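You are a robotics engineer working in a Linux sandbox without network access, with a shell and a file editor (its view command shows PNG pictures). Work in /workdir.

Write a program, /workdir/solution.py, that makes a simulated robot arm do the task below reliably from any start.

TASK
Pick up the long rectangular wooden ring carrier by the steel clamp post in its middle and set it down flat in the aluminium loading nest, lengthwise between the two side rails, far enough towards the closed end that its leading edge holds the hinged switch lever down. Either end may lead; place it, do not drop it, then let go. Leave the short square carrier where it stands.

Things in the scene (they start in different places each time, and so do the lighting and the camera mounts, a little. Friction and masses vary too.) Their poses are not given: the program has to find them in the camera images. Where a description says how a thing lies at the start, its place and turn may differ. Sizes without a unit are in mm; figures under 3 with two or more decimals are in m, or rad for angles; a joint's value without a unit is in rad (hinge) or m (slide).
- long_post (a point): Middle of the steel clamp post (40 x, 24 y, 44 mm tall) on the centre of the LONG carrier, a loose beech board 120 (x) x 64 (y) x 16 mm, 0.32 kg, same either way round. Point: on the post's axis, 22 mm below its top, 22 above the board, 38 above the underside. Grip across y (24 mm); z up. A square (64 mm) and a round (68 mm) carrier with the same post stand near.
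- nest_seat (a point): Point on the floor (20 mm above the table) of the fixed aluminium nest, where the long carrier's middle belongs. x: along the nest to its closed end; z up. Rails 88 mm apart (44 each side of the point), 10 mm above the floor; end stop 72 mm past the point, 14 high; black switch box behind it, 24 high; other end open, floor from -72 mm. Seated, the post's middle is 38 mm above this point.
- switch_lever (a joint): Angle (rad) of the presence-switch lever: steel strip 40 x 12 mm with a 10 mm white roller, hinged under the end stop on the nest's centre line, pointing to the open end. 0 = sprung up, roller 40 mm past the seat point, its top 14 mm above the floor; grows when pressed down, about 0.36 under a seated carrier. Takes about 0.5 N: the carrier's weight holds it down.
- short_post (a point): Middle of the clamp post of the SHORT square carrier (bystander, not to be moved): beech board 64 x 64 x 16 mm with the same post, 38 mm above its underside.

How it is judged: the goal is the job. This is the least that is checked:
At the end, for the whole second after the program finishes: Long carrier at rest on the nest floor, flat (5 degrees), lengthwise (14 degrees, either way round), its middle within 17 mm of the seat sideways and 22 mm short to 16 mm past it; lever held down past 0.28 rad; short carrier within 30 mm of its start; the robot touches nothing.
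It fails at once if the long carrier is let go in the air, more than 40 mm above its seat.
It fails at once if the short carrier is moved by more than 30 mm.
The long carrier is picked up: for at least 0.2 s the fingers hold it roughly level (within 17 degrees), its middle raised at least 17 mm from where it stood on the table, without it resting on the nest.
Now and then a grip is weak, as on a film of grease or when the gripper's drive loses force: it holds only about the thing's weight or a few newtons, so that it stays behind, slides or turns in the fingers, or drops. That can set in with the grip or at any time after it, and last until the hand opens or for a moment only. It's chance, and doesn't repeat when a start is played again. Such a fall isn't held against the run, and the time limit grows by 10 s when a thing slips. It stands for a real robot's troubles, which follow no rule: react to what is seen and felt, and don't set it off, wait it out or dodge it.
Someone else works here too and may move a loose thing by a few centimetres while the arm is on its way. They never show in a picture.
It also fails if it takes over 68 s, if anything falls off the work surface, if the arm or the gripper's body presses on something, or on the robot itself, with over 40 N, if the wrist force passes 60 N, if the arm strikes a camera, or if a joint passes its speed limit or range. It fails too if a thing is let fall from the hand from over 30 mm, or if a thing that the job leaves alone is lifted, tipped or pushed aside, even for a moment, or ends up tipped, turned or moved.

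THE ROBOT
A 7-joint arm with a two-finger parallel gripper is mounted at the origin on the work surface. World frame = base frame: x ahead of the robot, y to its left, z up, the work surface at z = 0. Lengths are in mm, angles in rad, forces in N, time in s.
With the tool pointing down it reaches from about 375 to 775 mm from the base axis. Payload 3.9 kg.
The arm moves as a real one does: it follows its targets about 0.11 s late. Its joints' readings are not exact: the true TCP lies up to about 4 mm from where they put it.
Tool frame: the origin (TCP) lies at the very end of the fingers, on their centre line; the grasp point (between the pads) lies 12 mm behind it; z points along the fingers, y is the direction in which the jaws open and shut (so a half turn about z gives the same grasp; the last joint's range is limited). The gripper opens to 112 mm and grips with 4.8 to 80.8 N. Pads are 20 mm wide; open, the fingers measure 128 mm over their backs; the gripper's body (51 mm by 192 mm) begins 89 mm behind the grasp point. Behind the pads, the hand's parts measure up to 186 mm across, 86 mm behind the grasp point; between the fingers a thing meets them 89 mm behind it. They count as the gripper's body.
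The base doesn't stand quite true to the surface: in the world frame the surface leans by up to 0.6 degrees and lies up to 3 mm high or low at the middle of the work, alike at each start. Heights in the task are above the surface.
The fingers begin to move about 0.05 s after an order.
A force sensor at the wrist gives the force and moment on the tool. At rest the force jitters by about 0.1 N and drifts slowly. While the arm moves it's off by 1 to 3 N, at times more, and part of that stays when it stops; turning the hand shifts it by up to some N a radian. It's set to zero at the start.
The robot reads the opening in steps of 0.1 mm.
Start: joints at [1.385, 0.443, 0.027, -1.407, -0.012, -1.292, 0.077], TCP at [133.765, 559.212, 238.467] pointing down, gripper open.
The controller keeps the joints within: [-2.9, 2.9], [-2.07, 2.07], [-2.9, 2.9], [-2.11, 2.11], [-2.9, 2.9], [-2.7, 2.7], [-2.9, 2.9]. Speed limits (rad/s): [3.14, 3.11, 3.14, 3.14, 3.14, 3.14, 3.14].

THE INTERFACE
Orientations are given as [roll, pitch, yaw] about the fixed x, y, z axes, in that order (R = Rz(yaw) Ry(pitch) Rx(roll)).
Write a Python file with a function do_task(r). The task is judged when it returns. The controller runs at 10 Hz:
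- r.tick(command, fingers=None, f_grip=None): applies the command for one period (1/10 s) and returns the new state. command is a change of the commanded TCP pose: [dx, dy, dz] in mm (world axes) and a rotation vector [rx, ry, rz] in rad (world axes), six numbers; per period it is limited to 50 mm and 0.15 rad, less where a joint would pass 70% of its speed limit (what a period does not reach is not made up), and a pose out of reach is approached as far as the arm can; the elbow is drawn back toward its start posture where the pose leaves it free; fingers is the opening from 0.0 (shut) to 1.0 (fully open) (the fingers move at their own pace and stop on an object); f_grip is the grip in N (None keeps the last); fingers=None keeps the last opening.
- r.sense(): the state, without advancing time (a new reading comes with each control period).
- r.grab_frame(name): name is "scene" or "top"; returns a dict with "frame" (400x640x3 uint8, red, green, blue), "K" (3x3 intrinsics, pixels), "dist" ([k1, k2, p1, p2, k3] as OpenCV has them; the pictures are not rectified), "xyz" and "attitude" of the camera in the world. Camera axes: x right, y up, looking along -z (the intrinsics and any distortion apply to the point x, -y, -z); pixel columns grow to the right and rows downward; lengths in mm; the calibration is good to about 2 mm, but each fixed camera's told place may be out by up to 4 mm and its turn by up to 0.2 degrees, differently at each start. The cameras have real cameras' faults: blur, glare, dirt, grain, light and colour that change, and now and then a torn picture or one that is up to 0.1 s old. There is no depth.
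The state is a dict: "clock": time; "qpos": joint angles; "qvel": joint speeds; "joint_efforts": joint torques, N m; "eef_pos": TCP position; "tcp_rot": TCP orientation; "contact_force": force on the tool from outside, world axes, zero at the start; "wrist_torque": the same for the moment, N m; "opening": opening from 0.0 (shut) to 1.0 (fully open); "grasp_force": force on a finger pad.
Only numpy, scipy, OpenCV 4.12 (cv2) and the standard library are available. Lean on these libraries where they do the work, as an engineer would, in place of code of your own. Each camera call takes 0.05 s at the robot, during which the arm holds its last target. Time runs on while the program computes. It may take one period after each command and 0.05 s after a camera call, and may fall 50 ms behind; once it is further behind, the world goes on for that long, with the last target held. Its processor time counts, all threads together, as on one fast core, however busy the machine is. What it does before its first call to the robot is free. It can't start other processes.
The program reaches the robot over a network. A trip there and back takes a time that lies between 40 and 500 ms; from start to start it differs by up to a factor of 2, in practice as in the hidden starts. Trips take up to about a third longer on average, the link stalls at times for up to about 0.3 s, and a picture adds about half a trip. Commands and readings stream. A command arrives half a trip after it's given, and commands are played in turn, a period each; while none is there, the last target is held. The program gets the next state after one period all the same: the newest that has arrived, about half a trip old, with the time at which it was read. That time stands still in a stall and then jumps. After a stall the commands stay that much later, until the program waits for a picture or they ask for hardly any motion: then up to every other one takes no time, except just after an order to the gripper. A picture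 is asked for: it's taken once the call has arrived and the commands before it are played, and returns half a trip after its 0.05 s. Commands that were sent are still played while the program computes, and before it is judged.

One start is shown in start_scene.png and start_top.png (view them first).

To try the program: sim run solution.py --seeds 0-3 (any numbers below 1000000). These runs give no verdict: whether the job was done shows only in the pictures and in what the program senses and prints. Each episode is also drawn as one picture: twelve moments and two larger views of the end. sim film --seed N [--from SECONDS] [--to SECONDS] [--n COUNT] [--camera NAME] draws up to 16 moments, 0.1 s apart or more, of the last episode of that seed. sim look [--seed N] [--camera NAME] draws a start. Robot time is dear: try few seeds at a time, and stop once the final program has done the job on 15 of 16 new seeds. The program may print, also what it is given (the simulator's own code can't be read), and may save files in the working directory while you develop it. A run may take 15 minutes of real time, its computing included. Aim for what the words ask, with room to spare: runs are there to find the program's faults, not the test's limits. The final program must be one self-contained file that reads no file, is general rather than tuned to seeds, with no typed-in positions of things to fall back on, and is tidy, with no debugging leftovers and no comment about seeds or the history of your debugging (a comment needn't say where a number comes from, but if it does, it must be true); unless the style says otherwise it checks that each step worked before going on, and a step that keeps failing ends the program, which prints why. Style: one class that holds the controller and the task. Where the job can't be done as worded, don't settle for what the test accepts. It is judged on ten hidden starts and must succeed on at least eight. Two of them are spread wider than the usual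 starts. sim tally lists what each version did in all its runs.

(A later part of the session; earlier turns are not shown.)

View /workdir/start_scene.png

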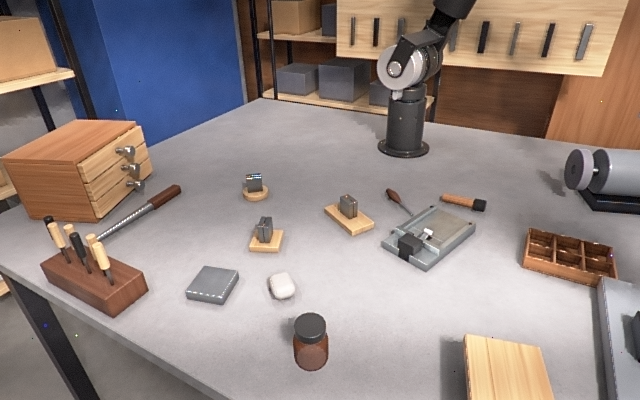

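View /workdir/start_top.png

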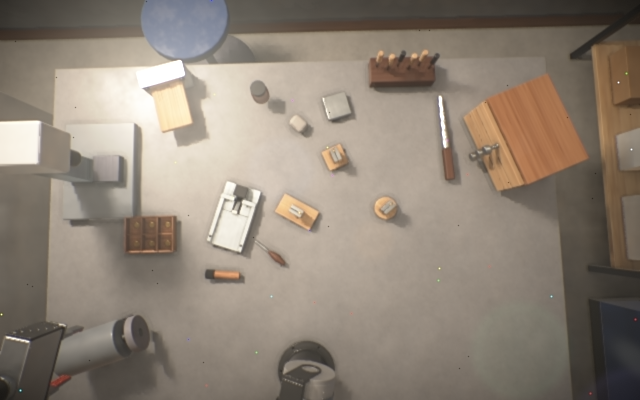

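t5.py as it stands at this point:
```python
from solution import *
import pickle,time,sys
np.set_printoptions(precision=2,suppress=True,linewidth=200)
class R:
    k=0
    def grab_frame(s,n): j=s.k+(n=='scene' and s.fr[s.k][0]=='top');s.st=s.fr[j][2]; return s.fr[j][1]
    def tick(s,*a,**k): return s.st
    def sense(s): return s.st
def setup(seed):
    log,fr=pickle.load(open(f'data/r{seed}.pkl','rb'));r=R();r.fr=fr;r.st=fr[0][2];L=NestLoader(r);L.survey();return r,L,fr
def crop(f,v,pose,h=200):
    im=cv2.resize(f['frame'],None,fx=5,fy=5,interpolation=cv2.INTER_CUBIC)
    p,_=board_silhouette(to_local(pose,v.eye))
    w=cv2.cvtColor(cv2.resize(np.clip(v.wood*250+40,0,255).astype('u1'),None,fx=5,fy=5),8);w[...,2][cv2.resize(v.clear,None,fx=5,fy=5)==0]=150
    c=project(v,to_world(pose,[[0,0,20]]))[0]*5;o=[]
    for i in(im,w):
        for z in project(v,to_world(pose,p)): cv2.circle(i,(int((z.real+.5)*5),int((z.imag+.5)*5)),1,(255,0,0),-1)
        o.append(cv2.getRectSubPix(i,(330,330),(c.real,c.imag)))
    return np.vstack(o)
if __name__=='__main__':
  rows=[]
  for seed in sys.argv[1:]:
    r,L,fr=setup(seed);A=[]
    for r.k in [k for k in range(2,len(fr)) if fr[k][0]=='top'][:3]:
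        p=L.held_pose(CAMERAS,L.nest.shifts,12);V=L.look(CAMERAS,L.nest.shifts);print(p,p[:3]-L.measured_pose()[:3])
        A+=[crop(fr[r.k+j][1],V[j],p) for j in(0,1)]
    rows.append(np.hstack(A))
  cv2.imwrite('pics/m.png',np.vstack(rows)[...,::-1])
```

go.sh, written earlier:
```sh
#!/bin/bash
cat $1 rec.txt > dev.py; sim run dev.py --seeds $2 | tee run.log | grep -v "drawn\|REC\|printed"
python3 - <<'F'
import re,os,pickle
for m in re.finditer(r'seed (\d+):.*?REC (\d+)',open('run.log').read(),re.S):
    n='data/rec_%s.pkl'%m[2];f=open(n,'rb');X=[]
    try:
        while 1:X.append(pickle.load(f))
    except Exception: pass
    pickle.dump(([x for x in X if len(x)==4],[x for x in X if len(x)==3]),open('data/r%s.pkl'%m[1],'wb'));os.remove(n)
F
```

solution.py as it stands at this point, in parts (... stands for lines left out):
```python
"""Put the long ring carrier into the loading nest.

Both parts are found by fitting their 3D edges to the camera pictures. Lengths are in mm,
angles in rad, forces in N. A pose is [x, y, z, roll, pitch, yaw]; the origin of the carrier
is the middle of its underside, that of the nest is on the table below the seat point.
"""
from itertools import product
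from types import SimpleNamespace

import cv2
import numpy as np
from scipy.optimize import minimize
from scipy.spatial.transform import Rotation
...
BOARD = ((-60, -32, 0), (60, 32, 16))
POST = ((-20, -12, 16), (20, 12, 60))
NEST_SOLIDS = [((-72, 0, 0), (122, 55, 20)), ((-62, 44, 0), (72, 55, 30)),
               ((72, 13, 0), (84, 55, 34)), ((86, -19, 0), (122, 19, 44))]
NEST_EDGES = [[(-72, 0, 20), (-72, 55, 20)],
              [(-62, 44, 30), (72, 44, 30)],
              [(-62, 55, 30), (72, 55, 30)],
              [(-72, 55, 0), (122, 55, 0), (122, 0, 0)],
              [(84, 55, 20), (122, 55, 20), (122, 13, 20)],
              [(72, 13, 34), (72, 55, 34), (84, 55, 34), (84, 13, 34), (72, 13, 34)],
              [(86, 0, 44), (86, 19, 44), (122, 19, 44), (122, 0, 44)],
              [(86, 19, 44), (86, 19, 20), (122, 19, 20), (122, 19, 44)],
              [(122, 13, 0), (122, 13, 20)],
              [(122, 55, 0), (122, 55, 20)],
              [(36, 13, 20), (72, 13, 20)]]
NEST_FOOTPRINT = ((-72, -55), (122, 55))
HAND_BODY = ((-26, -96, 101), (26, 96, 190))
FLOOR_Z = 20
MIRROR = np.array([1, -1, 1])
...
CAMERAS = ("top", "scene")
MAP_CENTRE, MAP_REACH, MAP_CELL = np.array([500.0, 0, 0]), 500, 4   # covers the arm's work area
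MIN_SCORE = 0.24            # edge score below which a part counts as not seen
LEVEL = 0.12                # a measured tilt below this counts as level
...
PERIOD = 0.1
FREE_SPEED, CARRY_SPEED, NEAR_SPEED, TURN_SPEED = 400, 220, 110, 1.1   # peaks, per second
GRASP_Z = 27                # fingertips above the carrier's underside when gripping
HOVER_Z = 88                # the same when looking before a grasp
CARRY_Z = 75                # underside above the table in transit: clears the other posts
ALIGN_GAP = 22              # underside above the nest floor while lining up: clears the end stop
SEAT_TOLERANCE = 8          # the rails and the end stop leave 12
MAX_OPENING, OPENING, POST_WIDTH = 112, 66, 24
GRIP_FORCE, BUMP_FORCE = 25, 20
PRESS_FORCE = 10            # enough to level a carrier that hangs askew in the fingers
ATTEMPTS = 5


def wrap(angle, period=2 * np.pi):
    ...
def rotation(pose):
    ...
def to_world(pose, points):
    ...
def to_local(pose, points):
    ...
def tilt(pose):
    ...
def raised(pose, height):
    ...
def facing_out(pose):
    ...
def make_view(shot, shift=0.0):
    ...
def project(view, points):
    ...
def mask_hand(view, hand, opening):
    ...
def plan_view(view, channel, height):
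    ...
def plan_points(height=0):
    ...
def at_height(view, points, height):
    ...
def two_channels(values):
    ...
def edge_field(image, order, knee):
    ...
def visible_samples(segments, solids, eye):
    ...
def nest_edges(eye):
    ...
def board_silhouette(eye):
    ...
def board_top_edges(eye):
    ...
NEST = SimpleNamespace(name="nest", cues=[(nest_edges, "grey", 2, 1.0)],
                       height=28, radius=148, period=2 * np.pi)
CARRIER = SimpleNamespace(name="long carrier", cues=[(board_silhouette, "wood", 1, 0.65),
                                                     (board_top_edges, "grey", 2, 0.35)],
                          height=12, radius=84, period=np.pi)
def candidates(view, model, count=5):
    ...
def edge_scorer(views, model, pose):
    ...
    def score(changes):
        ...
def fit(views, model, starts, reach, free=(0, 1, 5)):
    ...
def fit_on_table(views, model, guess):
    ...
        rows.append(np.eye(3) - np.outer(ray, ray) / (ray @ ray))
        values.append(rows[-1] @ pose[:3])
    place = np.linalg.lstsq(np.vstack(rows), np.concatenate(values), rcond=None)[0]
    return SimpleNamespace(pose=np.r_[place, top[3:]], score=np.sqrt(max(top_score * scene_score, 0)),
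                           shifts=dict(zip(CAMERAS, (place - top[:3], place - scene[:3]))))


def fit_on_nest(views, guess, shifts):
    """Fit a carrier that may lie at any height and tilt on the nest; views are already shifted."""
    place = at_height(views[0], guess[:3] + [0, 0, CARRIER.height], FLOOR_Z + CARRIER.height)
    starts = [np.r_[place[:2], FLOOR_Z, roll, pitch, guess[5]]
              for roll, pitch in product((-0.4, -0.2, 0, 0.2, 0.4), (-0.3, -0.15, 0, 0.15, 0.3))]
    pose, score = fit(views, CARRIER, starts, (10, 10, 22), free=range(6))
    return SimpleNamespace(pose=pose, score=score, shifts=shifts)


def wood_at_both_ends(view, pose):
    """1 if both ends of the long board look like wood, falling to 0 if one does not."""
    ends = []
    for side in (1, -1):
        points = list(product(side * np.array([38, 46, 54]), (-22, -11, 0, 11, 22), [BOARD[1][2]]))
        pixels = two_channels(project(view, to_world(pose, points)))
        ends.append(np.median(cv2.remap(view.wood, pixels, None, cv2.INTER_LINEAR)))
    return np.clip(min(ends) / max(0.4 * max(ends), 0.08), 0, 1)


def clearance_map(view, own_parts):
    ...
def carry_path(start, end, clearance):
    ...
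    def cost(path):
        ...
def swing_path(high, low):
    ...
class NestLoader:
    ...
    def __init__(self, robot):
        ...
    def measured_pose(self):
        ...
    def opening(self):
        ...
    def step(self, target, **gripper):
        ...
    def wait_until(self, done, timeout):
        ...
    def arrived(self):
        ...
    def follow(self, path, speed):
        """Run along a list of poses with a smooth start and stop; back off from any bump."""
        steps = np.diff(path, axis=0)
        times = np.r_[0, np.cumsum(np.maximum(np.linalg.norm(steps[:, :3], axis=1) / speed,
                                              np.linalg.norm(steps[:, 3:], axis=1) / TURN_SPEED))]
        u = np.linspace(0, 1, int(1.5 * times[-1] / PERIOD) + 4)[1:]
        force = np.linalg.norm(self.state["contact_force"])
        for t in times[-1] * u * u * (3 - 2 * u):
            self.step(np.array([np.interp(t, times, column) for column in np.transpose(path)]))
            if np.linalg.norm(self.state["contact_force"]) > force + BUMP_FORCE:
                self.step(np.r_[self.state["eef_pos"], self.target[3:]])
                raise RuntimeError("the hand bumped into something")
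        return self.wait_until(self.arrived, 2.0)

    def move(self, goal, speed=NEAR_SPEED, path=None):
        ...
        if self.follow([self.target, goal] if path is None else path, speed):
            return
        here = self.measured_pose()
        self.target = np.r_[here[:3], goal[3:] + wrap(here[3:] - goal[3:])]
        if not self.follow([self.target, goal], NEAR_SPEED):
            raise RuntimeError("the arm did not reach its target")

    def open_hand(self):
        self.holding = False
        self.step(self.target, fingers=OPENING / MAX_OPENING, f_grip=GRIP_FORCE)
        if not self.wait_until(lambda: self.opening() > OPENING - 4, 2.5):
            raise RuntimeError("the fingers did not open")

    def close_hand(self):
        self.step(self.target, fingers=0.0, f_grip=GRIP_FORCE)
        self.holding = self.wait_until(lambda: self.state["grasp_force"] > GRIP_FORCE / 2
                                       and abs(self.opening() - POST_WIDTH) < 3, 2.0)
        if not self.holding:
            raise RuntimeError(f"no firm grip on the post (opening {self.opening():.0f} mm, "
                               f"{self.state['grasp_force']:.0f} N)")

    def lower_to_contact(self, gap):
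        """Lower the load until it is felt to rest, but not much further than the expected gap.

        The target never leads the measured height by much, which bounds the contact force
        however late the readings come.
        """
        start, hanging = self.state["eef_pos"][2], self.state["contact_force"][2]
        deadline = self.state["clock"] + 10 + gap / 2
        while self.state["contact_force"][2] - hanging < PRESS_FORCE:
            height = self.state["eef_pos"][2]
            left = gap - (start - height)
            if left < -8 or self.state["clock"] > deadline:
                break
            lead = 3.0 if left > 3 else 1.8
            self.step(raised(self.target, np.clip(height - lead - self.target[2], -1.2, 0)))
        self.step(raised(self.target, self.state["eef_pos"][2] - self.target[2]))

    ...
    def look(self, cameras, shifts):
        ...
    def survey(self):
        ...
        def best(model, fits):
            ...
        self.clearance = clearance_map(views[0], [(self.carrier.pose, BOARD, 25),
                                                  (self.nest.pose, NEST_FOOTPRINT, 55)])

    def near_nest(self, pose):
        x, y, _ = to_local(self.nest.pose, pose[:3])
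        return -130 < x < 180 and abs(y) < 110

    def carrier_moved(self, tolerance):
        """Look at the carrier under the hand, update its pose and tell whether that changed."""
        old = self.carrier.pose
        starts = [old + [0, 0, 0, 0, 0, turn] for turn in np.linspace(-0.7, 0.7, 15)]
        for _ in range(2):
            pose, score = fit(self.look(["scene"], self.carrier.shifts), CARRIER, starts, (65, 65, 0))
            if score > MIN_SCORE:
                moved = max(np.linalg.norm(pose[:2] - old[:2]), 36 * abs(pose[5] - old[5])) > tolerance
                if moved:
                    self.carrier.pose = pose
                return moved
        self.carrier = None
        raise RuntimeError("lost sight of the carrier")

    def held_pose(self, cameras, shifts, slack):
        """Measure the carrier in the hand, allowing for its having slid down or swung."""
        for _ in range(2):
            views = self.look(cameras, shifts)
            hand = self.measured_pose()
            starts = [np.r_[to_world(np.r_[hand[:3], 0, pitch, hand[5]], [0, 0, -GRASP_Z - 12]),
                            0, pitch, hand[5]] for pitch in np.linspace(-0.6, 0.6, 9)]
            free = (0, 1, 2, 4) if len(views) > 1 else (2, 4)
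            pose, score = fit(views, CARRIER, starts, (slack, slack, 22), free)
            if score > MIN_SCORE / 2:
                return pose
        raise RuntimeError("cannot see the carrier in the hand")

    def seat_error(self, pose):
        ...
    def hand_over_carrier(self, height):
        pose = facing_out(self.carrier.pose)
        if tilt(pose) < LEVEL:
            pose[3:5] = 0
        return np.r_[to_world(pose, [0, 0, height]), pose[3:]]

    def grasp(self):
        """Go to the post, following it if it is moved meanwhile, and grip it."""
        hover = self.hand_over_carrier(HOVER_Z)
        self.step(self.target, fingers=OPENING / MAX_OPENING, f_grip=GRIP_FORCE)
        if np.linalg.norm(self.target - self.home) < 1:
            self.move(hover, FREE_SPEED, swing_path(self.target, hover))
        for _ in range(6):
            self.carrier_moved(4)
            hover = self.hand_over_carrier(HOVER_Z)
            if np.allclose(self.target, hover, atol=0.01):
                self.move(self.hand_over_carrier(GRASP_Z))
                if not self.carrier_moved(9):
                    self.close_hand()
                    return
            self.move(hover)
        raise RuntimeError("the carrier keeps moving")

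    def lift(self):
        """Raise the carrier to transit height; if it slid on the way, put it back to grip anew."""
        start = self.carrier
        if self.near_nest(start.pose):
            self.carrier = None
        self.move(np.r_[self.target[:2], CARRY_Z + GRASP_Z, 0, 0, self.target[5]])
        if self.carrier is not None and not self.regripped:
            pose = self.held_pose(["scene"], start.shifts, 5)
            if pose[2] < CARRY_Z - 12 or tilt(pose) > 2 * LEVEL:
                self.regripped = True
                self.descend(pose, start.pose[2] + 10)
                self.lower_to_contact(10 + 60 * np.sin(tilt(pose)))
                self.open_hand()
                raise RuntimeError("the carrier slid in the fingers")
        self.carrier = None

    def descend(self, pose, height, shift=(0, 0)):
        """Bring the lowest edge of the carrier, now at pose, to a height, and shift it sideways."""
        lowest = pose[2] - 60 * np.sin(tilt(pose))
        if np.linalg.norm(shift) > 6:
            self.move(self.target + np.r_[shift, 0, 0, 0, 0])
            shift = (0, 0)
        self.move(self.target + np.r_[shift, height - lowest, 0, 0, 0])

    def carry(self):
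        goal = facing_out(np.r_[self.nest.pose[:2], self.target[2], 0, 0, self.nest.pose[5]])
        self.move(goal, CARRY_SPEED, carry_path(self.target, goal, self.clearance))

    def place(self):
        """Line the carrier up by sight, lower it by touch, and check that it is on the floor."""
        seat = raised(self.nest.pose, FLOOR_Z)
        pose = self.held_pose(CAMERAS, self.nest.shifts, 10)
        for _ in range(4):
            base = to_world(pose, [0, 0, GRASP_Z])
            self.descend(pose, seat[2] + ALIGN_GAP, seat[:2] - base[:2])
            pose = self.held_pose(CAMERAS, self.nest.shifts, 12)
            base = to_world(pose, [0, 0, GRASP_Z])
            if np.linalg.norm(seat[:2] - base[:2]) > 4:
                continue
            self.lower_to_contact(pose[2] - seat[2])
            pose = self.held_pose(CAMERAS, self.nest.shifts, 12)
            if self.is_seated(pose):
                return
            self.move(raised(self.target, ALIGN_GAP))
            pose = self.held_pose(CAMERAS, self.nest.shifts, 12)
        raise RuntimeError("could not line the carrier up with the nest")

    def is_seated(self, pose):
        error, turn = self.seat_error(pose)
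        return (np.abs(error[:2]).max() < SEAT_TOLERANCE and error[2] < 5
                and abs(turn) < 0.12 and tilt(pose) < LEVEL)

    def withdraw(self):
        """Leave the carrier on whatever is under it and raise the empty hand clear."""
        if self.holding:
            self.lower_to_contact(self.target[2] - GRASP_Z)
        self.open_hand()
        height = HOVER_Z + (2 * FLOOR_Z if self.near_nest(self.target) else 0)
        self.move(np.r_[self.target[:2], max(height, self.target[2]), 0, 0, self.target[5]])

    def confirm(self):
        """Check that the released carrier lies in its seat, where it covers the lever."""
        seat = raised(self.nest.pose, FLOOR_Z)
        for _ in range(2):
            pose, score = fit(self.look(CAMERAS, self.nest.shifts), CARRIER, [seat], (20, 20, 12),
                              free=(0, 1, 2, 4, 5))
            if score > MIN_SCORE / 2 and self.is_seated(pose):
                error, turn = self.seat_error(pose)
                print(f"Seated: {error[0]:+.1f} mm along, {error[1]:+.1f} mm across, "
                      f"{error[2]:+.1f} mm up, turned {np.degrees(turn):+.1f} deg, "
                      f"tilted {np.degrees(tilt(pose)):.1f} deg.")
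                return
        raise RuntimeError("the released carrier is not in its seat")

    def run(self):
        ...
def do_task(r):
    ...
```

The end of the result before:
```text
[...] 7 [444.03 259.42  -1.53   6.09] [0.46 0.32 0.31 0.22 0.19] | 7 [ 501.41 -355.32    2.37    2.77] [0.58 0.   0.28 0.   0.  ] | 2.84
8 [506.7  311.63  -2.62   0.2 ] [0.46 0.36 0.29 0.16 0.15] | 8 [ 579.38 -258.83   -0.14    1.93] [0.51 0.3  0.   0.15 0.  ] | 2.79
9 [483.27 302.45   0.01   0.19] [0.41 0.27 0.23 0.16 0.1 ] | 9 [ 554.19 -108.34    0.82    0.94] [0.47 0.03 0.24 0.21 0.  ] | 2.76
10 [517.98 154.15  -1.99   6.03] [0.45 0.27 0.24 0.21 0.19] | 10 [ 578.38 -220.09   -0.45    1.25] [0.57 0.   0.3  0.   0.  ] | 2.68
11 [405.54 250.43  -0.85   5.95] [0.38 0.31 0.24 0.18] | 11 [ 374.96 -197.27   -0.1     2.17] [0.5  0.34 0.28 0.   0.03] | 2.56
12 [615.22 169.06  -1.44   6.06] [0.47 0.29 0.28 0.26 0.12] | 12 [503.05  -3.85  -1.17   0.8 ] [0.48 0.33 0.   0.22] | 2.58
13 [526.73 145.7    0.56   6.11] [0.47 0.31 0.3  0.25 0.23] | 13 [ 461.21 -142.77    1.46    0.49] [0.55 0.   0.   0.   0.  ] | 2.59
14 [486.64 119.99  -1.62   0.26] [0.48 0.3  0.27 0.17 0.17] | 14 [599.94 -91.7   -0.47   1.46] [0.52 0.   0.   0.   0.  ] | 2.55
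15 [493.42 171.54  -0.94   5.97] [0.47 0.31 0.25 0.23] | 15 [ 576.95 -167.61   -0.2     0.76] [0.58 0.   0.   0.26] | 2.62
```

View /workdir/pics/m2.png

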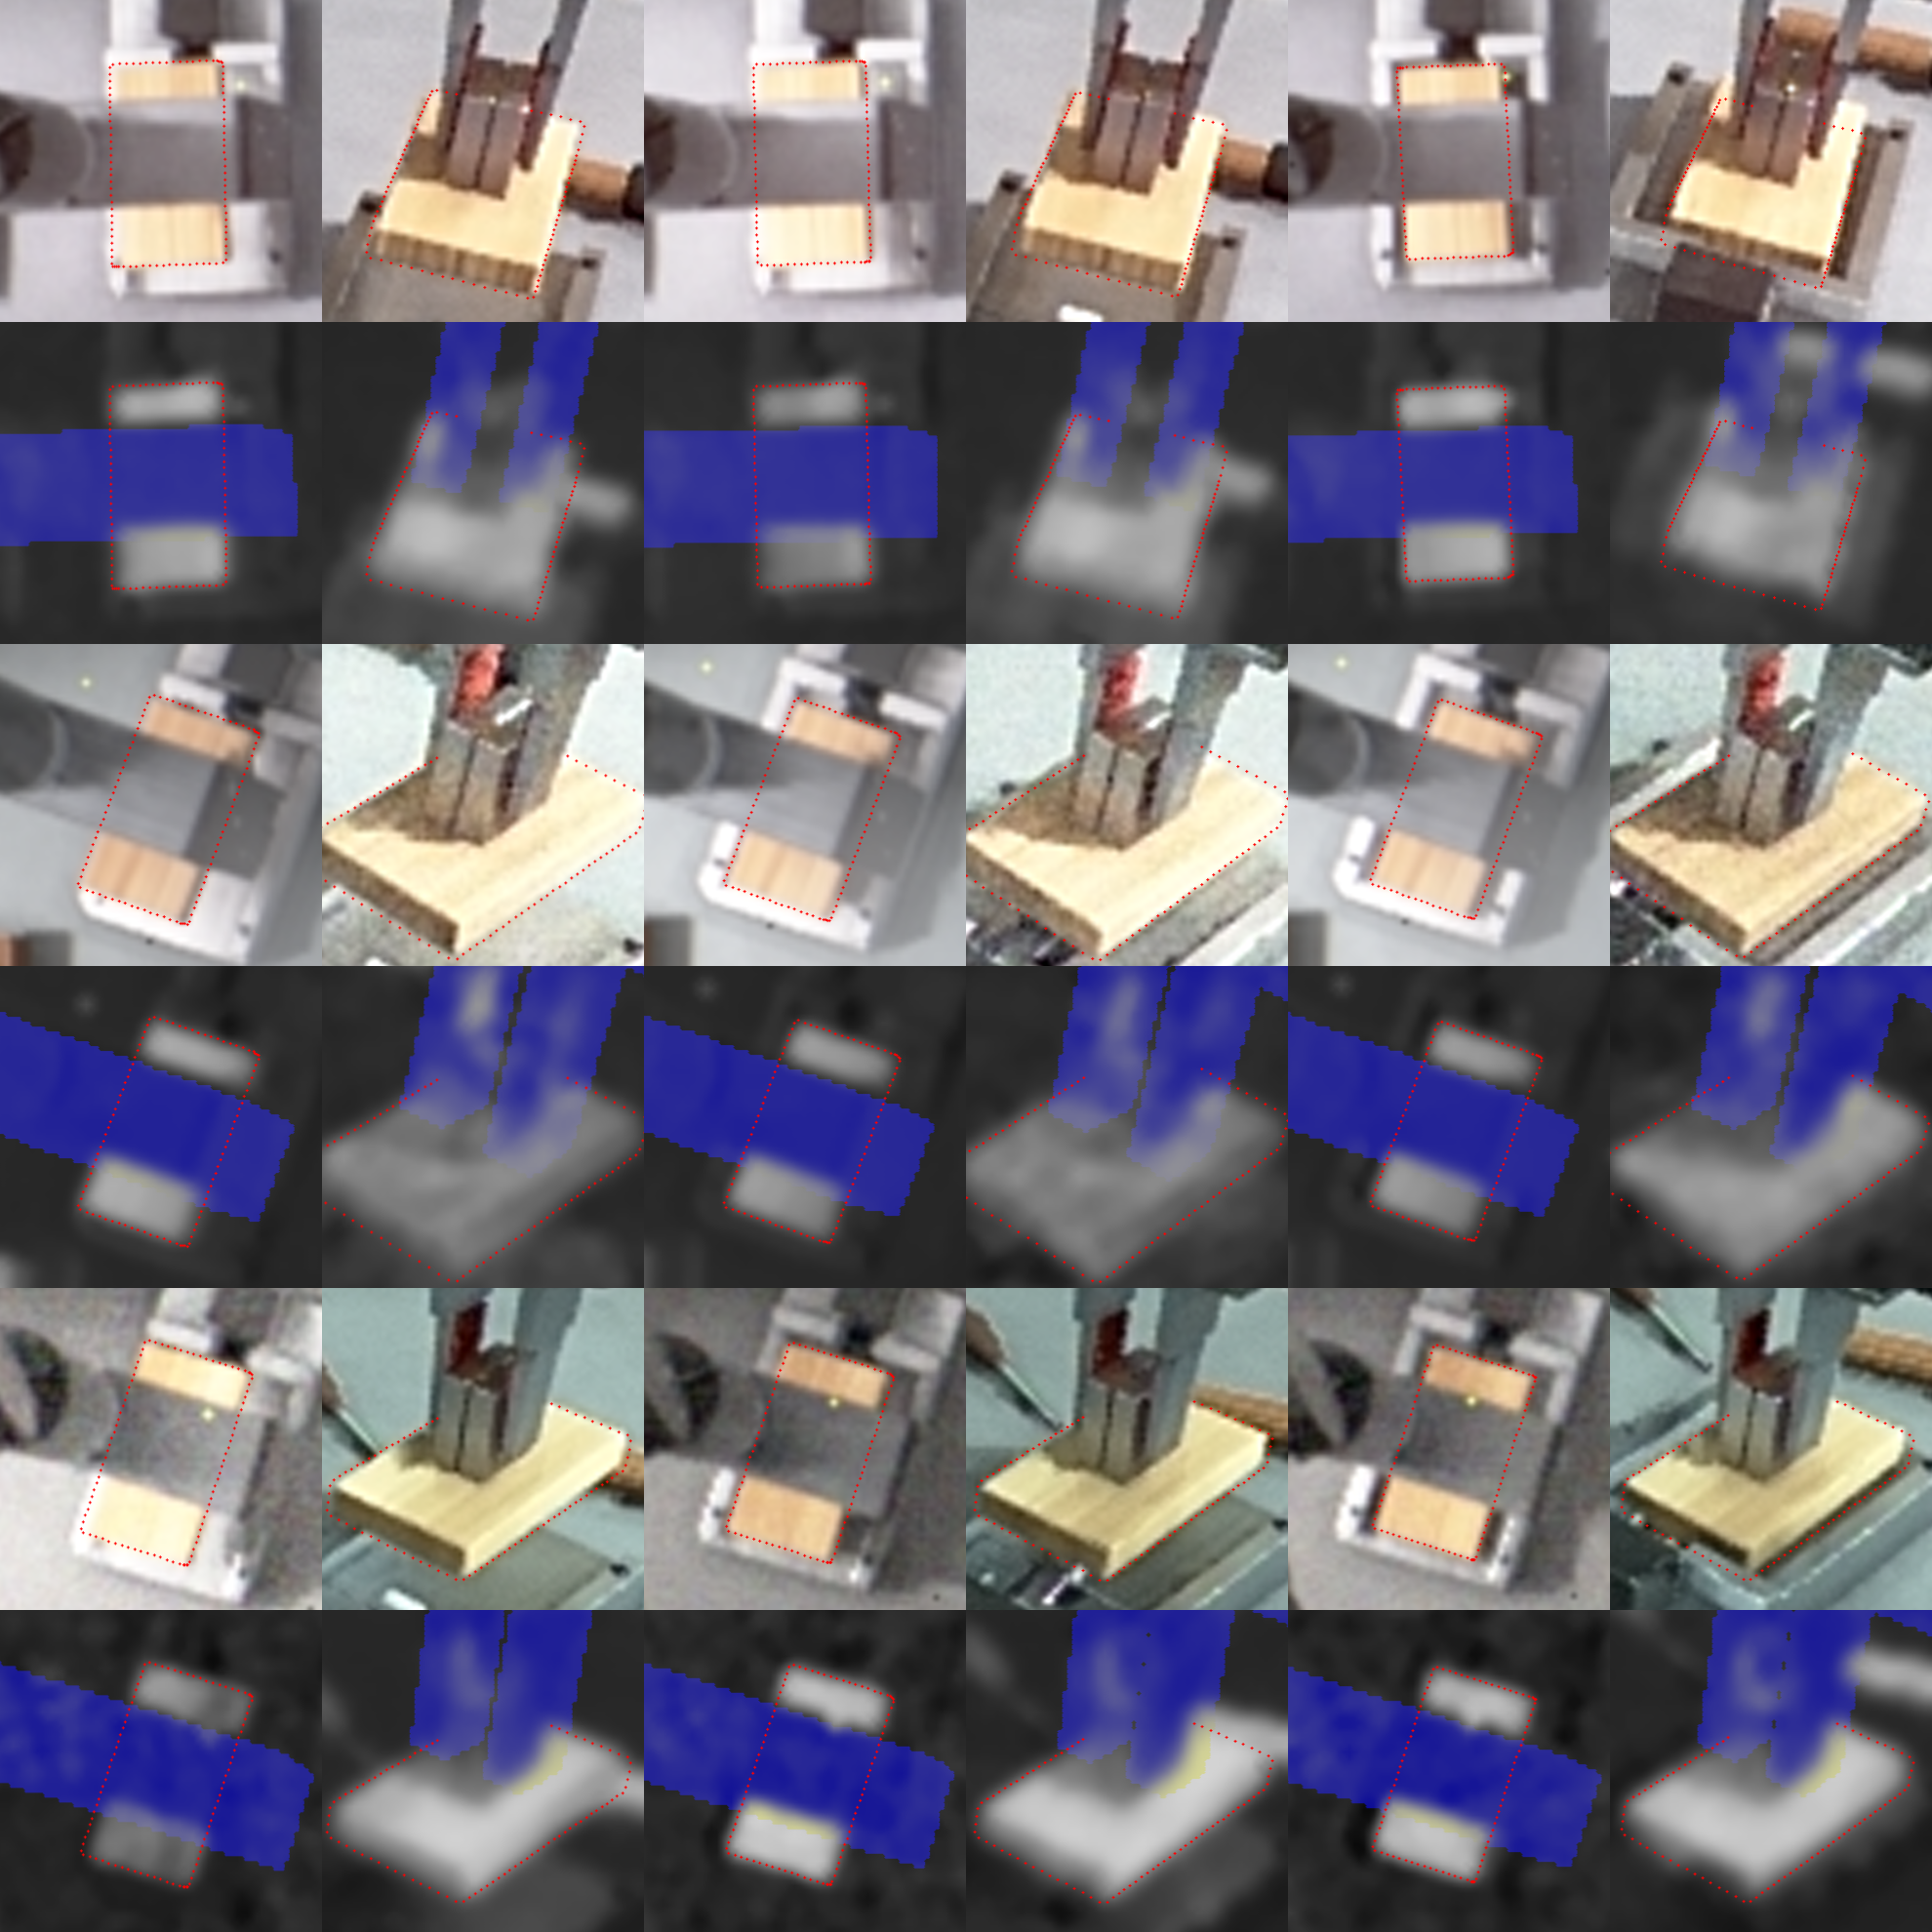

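```bash
cd /workdir; python3 - <<'E'
s=open('solution.py').read()
def rep(a,b):
    global s
    assert s.count(a)==1,a
    s=s.replace(a,b)
def block(a,b,new):
    global s
    i=s.index(a);j=s.index(b,i);s=s[:i]+new+s[j:]
rep('from itertools','from collections import deque\nfrom itertools')
block('LEVEL = ','\n# Motion','TILT_MARGIN = 0.04          # score that a tilted fit must gain over a level one to be believed\n')
block('MAX_OPENING, OPENING','ATTEMPTS','''MAX_OPENING, GRASP_OPENING, POST_WIDTH = 112, 66, 24
RELEASE_OPENING = 42        # too narrow for a fingertip to drag the board against a rail
GRIP_FORCE, BUMP_FORCE = 25, 15
TOUCH_FORCE = 2.5           # most of the carrier's weight
LEVELLING_FORCE = 10        # turns a carrier that hangs askew in the fingers flat
''')
block('def fit_on_nest','def wood_at','''def fit_carrier(views, level, tilted, reach, tilt_axes):
    """Fit the carrier in space, as level unless one of the tilted starts does clearly better."""
    free = (0, 1, 2) if len(views) > 1 else (2,)
    pose, score = fit(views, CARRIER, level, reach, free + (5,) * (len(level) > 1))
    other, other_score = fit(views, CARRIER, tilted, reach, free + tilt_axes)
    if other_score > score + TILT_MARGIN and tilt(other) > 0.06:
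        return other, other_score
    return pose, score


def fit_on_nest(views, guess, shifts):
    """Fit a carrier that may lie at any height and tilt on the nest; views are already shifted."""
    place = at_height(views[0], guess[:3] + [0, 0, CARRIER.height], FLOOR_Z + CARRIER.height)
    level = [np.r_[place[:2], FLOOR_Z, 0, 0, guess[5] + turn] for turn in (-0.07, 0, 0.07)]
    tilted = [np.r_[place[:2], FLOOR_Z, roll, pitch, guess[5]]
              for roll, pitch in product((-0.4, -0.2, 0, 0.2, 0.4), (-0.3, -0.15, 0, 0.15, 0.3))]
    pose, score = fit_carrier(views, level, tilted, (10, 10, 22), (3, 4, 5))
    return SimpleNamespace(pose=pose, score=score, shifts=shifts)


''')
rep('''        force = np.linalg.norm(self.state["contact_force"])
''','''        recent = deque([self.state["contact_force"]], maxlen=4)     # the zero drifts as the hand turns
''')
rep('''            if np.linalg.norm(self.state["contact_force"]) > force + BUMP_FORCE:''','''            recent.append(self.state["contact_force"])
            if np.linalg.norm(recent[-1] - recent[0]) > BUMP_FORCE:''')
block('    def open_hand','    def close_hand','''    def open_hand(self, width):
        self.holding = False
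        self.step(self.target, fingers=width / MAX_OPENING, f_grip=GRIP_FORCE)
        if not self.wait_until(lambda: self.opening() > width - 4, 2.5):
            raise RuntimeError("the fingers did not open")

''')
block('    def lower_to_contact','    # Looking','''    def lower_to_contact(self, gap, force):
        """Lower the load until it is felt to rest, at most a little past the gap, then ease off.

        The target never leads the measured height by much, which bounds the contact force
        however late the readings come.
        """
        start, hanging = self.state["eef_pos"][2], self.state["contact_force"][2]
        deadline = self.state["clock"] + 10 + gap / 2
        felt, left = 0, gap
        while felt < 2 and left > -9 and self.state["clock"] < deadline:
            lead = 3.0 if left > 3 else 1.8
            drop = np.clip(self.target[2] - self.state["eef_pos"][2] + lead, 0, 1.2)
            self.step(raised(self.target, 0 if felt else -drop))
            felt = felt + 1 if self.state["contact_force"][2] - hanging > force else 0
            left = gap - (start - self.state["eef_pos"][2])
        self.step(raised(self.target, self.state["eef_pos"][2] + 0.3 - self.target[2]))

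''')
block('            starts = [np.r_[to_world(np.r_[hand','            if score > MIN_SCORE / 2','''            starts = [np.r_[to_world(np.r_[hand[:3], 0, pitch, hand[5]], [0, 0, -GRASP_Z - 10]),
                            0, pitch, hand[5]] for pitch in (0, -0.15, 0.15, -0.3, 0.3, -0.5, 0.5)]
            pose, score = fit_carrier(views, starts[:1], starts[1:], (slack, slack, 22), (4,))
''')
rep('''        if tilt(pose) < LEVEL:
            pose[3:5] = 0
''','')
rep('''        self.step(self.target, fingers=OPENING / MAX_OPENING, f_grip=GRIP_FORCE)
        if np.linalg''','''        self.open_hand(GRASP_OPENING)
        if np.linalg''')
rep('tilt(pose) > 2 * LEVEL','tilt(pose) > 0.2')
rep('''                self.lower_to_contact(10 + 60 * np.sin(tilt(pose)))
                self.open_hand()
''','''                self.set_down(pose, 10 + 60 * np.sin(tilt(pose)))
                self.open_hand(RELEASE_OPENING)
''')
rep('''    def carry(self):''','''    def set_down(self, pose, gap):
        self.lower_to_contact(gap, LEVELLING_FORCE if tilt(pose) else TOUCH_FORCE)

    def carry(self):''')
rep('self.lower_to_contact(pose[2] - seat[2])','self.set_down(pose, pose[2] - seat[2])')
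rep('''error[2] < 5
                and abs(turn) < 0.12 and tilt(pose) < LEVEL)''','''error[2] < 8
                and abs(turn) < 0.12 and tilt(pose) < 0.15)''')
rep('''self.lower_to_contact(self.target[2] - GRASP_Z)
        self.open_hand()''','''self.lower_to_contact(self.target[2] - GRASP_Z, TOUCH_FORCE)
        self.open_hand(RELEASE_OPENING)''')
rep('''                self.open_hand()
''','''                self.open_hand(RELEASE_OPENING)
''')
block('            pose, score = fit(self.look(CAMERAS, self.nest.shifts), CARRIER, [seat]','            if score >','''            pose, score = fit(self.look(CAMERAS, self.nest.shifts), CARRIER, [seat], (22, 22, 12),
                              free=(0, 1, 2, 5))
''')
block('                      f"{error[2]:+.1f} mm up','                return','''                      f"{error[2]:+.1f} mm up, turned {np.degrees(turn):+.1f} deg.")
''')
open('solution.py','w').write(s)
E
python3 - <<'E'
s=open('/workdir/solution.py').read()
s=s.replace('drop = np.clip(self.target[2] - self.state["eef_pos"][2] + lead, 0, 1.2)','drop = np.clip(self.target[2] - (self.state["eef_pos"][2] - lead), 0, 1.2)')
open('/workdir/solution.py','w').write(s)
E
python3 t5.py 3 0 2
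cat > dbg.txt <<'E'

np.set_printoptions(precision=2,suppress=True,linewidth=200)
def _w(n):
    f=getattr(NestLoader,n)
    def g(self,*a,**k):
        o=f(self,*a,**k);h=self.measured_pose()
        x={'survey':lambda:(self.nest.pose[[0,1,2,5]],round(self.nest.score,2),self.carrier.pose,round(self.carrier.score,2)),
           'held_pose':lambda:(to_local(h,o[:3]),round(o[4],2),self.seat_error(o)[0] if len(a[0])>1 else ''),
           'carrier_moved':lambda:(o,self.carrier.pose[[0,1,5]]),
           'lower_to_contact':lambda:(np.array(a),h[2].round(1),self.state['contact_force'])}[n]()
        if n!='carrier_moved' or o: print(' ',n,round(self.state['clock'],1),*x)
        return o
    setattr(NestLoader,n,g)
for _n in('survey','held_pose','carrier_moved','lower_to_contact'): _w(_n)
E
cat solution.py dbg.txt > d.py; ./go.sh d.py 1,3,6,8,9,11
```

```text
[449.58 242.65  80.56   0.     0.     0.06] [  6.83   0.7  -22.23]
[448.   245.79  71.74   0.     0.     0.06] [  7.24   0.63 -22.4 ]
[446.94 244.86  21.18   0.     0.     0.06] [  6.34  -0.3  -22.6 ]
[547.6  282.06  80.66   0.     0.    -0.34] [  3.59   0.41 -21.94]
[542.53 279.62  44.55   0.     0.    -0.34] [  2.89   0.86 -20.41]
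[542.48 280.2   24.49   0.     0.    -0.34] [  2.26   1.09 -21.24]
[495.17 200.51  75.39   0.     0.    -0.29] [  5.56   2.64 -27.26]
[490.25 195.39  48.04   0.     0.    -0.29] [  4.54   2.36 -27.48]
[491.86 196.93  19.29   0.     0.    -0.29] [  5.63   3.68 -26.95]
seed 1: ran (31.31 s, 0.92 s of it while the program computed)
  peaks (forces smoothed over 0.04 s; joint_speed as a share of its limit): {'wrist_N': 6.35, 'joint_speed': 0.17}
      survey 0.0 [420.34 265.41  -2.94   0.32] 0.42 [527.21 -32.06  -1.34   0.     0.     2.55] 0.62
      held_pose 12.9 [ -1.47   2.05 -29.79] 0.0 
      held_pose 17.3 [  5.29   1.63 -24.33] 0.0 [ 5.57  1.97 61.25]
      held_pose 19.7 [  2.87   2.28 -26.14] 0.0 [-2.52  0.6  20.13]
      lower_to_contact 24.9 [20.13  2.5 ] 43.9 [-4.68  0.06  3.95]
      held_pose 26.1 [  5.14   2.18 -24.11] 0.0 [-0.73  0.24  2.72]
    Seated: -2.5 mm along, -0.1 mm across, +2.0 mm up, turned -0.4 deg.
seed 3: ran (31.77 s, 0.95 s of it while the program computed)
  peaks (forces smoothed over 0.04 s; joint_speed as a share of its limit): {'wrist_N': 7.45, 'joint_speed': 0.19}; upsets: ['long was moved 25 mm at 5.2 s']
      survey 0.0 [442.79 241.77  -1.41   0.06] 0.47 [ 569.74 -347.18    0.58    0.      0.      0.26] 0.56
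      carrier_moved 7.3 True [ 557.78 -325.3     0.27]
      held_pose 13.6 [  1.04  -5.48 -24.53] 0.0 
      held_pose 19.4 [  5.24  -0.23 -22.29] 0.0 [ 5.34 -0.02 61.89]
      held_pose 21.4 [  4.31  -0.53 -23.47] 0.0 [-0.95 -0.27 20.63]
      lower_to_contact 26.0 [20.63  2.5 ] 42.1 [-1.52 -1.29  5.66]
      held_pose 26.9 [  4.63  -0.67 -22.5 ] 0.0 [-0.29 -0.06  0.95]
    Seated: -0.5 mm along, +0.4 mm across, +0.5 mm up, turned -0.1 deg.
seed 6: ran (33.53 s, 1.05 s of it while the program computed)
  peaks (forces smoothed over 0.04 s; joint_speed as a share of its limit): {'wrist_N': 9.45, 'joint_speed': 0.18}
      survey 0.0 [479.13 288.31  -2.42   6.2 ] 0.43 [ 637.32 -170.68   -0.37    0.      0.      2.7 ] 0.54
      held_pose 13.6 [ -2.48  -6.65 -30.41] 0.0 
      held_pose 18.9 [ -2.46   0.18 -24.35] 0.0 [-2.29  0.59 60.86]
      held_pose 21.4 [ -1.37  -0.51 -24.63] 0.0 [ 0.41 -1.26 20.91]
      lower_to_contact 26.9 [20.91  2.5 ] 43.6 [ 1.63 -5.07  3.79]
      held_pose 28.1 [ -0.54  -0.23 -24.  ] 0.0 [ 1.99 -0.32  2.02]
    Seated: +1.4 mm along, -0.4 mm across, +1.6 mm up, turned +0.5 deg.
seed 8: ran (35.52 s, 0.9 s of it while the program computed)
  peaks (forces smoothed over 0.04 s; joint_speed as a share of its limit): {'wrist_N': 4.64, 'joint_speed': 0.19}; upsets: ['long was moved 16 mm at 5.8 s']
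      survey 0.0 [506.7  311.63  -2.62   0.2 ] 0.46 [ 579.38 -258.83   -0.14    0.      0.      1.93] 0.51
      carrier_moved 9.2 True [ 589.03 -246.44    1.92]
      held_pose 16.2 [ -0.    -0.   -29.42] 0.0 
      held_pose 22.8 [  2.55  -0.54 -24.7 ] 0.0 [ 2.46 -0.57 59.89]
      held_pose 25.2 [ -1.23   0.03 -27.44] 0.0 [-3.71  0.56 19.26]
      lower_to_contact 28.9 [19.26  2.5 ] 46.8 [-1.99  6.84  4.6 ]
      held_pose 30.1 [  0.42   0.   -27.2 ] 0.0 [-2.61  0.34  1.42]
    Seated: -3.7 mm along, -0.7 mm across, -1.3 mm up, turned -1.0 deg.
seed 9: ran (33.45 s, 0.82 s of it while the program computed)
  peaks (forces smoothed over 0.04 s; joint_speed as a share of its limit): {'wrist_N': 7.15, 'joint_speed': 0.23}; upsets: ['long was moved 22 mm at 5.1 s']
      survey 0.0 [483.27 302.45   0.01   0.19] 0.41 [ 554.19 -108.34    0.82    0.      0.      0.94] 0.47
      carrier_moved 6.7 True [ 535.39 -119.15    0.92]
      held_pose 13.7 [ -5.53  -1.05 -30.29] 0.0 
      held_pose 18.4 [  2.57   0.04 -23.78] 0.0 [ 3.22  0.45 58.57]
      held_pose 20.8 [  2.84   1.08 -23.83] 0.0 [-0.4   0.74 21.39]
      lower_to_contact 26.9 [21.39  2.5 ] 43.6 [-3.58 -2.37  0.49]
      held_pose 28.1 [  3.12   0.5  -23.2 ] 0.0 [0.16 0.42 0.32]
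    Seated: -0.0 mm along, -0.1 mm across, +0.6 mm up, turned -0.2 deg.
seed 11: ran (33.1 s, 0.83 s of it while the program computed)
  peaks (forces smoothed over 0.04 s; joint_speed as a share of its limit): {'wrist_N': 10.66, 'joint_speed': 0.17}
      survey 0.0 [405.54 250.43  -0.85   5.95] 0.38 [ 374.96 -197.27   -0.1     0.      0.      2.17] 0.5
      held_pose 12.2 [ -0.84  -5.54 -27.34] 0.0 
      held_pose 17.9 [ -2.59  -0.35 -25.11] 0.0 [-2.59 -0.19 58.51]
      held_pose 20.1 [ -4.87  -1.56 -26.48] 0.0 [-2.15 -1.38 20.43]
      lower_to_contact 26.7 [20.43  2.5 ] 43.1 [-3.19  2.59  7.31]
      held_pose 27.9 [ -3.14  -0.51 -24.83] 0.0 [-0.38  0.13 -0.9 ]
    Seated: -1.0 mm along, -0.4 mm across, -1.4 mm up, turned +0.1 deg.
6 run
```

```bash
cd /workdir; cp $(ls -t pics/film_*_8.png | head -1) pics/m2.png; cat > inj.txt <<'E'

_place=NestLoader.place
def place(self):
    if getattr(self,'did',0): return _place(self)
    self.did=1
    d=rotation(self.nest.pose)@np.array(OFF,float)
    self.move(self.target+np.r_[d,0,0,TURN]);self.move(raised(self.target,DOWN));self.lower_to_contact(40,2.5)
    self.open_hand(42);self.move(np.r_[self.target[:2],102,self.target[3:]])
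    raise RuntimeError('TEST misplacement')
NestLoader.place=place
E
for c in "20:[0,-28,0];TURN=0.15;DOWN=-32" "21:[30,5,0];TURN=0.5;DOWN=-25" "22:[10,-75,0];TURN=0.9;DOWN=-32"; do (cat solution.py dbg.txt inj.txt; echo "OFF=${c#*:}") > d.py; ./go.sh d.py ${c%%:*}; done
```

View /workdir/pics/m2.png

```text
seed 20: ran (61.28 s, 1.6 s of it while the program computed)
  peaks (forces smoothed over 0.04 s; joint_speed as a share of its limit): {'wrist_N': 10.44, 'joint_speed': 0.17}; upsets: ['long was moved 26 mm at 5.7 s']
      survey 0.0 [556.13 253.29  -0.63   0.02] 0.44 [ 620.   -222.42    0.75    0.      0.      1.42] 0.58
      carrier_moved 9.6 True [ 598.89 -205.93    1.41]
      held_pose 16.7 [  5.34  -1.67 -27.22] 0.0 
      lower_to_contact 27.7 [40.   2.5] 52.9 [ 6.86 -1.87  3.59]
    Attempt 1 failed at 29.6 s: TEST misplacement.
      survey 35.0 [556.13 253.29  -0.63   0.02] 0.44 [557.02 224.82  25.08   0.     0.     0.14] 0.48
      held_pose 48.0 [  3.45  -0.48 -20.24] 0.0 [ 3.31 -0.7  62.14]
      held_pose 50.3 [  0.81  -3.21 -23.57] 0.0 [-2.65 -2.67 18.38]
      lower_to_contact 54.9 [18.38  2.5 ] 42.2 [ 5.28 -3.91  4.54]
      held_pose 56.0 [  1.39  -2.55 -22.27] 0.0 [-1.29 -2.09  0.37]
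    Seated: -3.5 mm along, -1.8 mm across, -1.3 mm up, turned -0.1 deg.
1 run
seed 21: ran (48.35 s, 1.18 s of it while the program computed)
  peaks (forces smoothed over 0.04 s; joint_speed as a share of its limit): {'wrist_N': 8.05, 'joint_speed': 0.25}
      survey 0.0 [483.71 257.81   1.25   5.99] 0.41 [ 509.44 -318.67    2.53    0.      0.      0.63] 0.5
      held_pose 10.9 [ -5.01  -2.56 -28.09] 0.0 
      lower_to_contact 20.4 [40.   2.5] 65.9 [-2.59 -2.01  7.55]
    Attempt 1 failed at 21.9 s: TEST misplacement.
      survey 26.8 [483.71 257.81   1.25   5.99] 0.41 [520.83 249.66  35.42  -0.2   -0.15   0.22] 0.47
      held_pose 37.4 [ -0.44   5.14 -24.78] 0.0 [-0.45  5.59 56.66]
      held_pose 39.1 [  0.59   5.63 -24.09] 0.0 [ 0.94  0.17 21.86]
      lower_to_contact 43.3 [21.86  2.5 ] 46.8 [-1.07 -2.02  4.96]
      held_pose 44.1 [  1.11   5.33 -23.12] 0.0 [ 1.34 -0.45  2.12]
    Seated: +0.2 mm along, -1.3 mm across, +2.6 mm up, turned +1.2 deg.
1 run
seed 22: ran (51.0 s, 1.31 s of it while the program computed)
  peaks (forces smoothed over 0.04 s; joint_speed as a share of its limit): {'wrist_N': 16.52, 'joint_speed': 0.31}
      survey 0.0 [496.62  82.55  -1.15   0.11] 0.44 [664.36 -70.17   0.01   0.     0.     2.1 ] 0.61
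      held_pose 12.4 [ -0.89   3.42 -21.96] 0.0 
      lower_to_contact 21.2 [40.   2.5] 56.3 [-2.24 -0.16  4.74]
    Attempt 1 failed at 22.9 s: TEST misplacement.
      survey 27.7 [496.62  82.55  -1.15   0.11] 0.44 [514.78  13.88  27.95   0.1   -0.16   1.06] 0.54
      held_pose 40.4 [ -0.2    0.22 -26.92] 0.0 [-0.2   0.14 56.16]
      held_pose 42.2 [  1.84   1.6  -25.21] 0.0 [ 1.53  1.33 22.58]
      lower_to_contact 45.7 [22.58  2.5 ] 46.7 [-1.7   3.85  9.44]
      held_pose 46.5 [  2.47   1.32 -24.27] 0.0 [3.22 1.71 3.33]
    Seated: +0.7 mm along, +0.6 mm across, +1.7 mm up, turned +1.0 deg.
1 run
```

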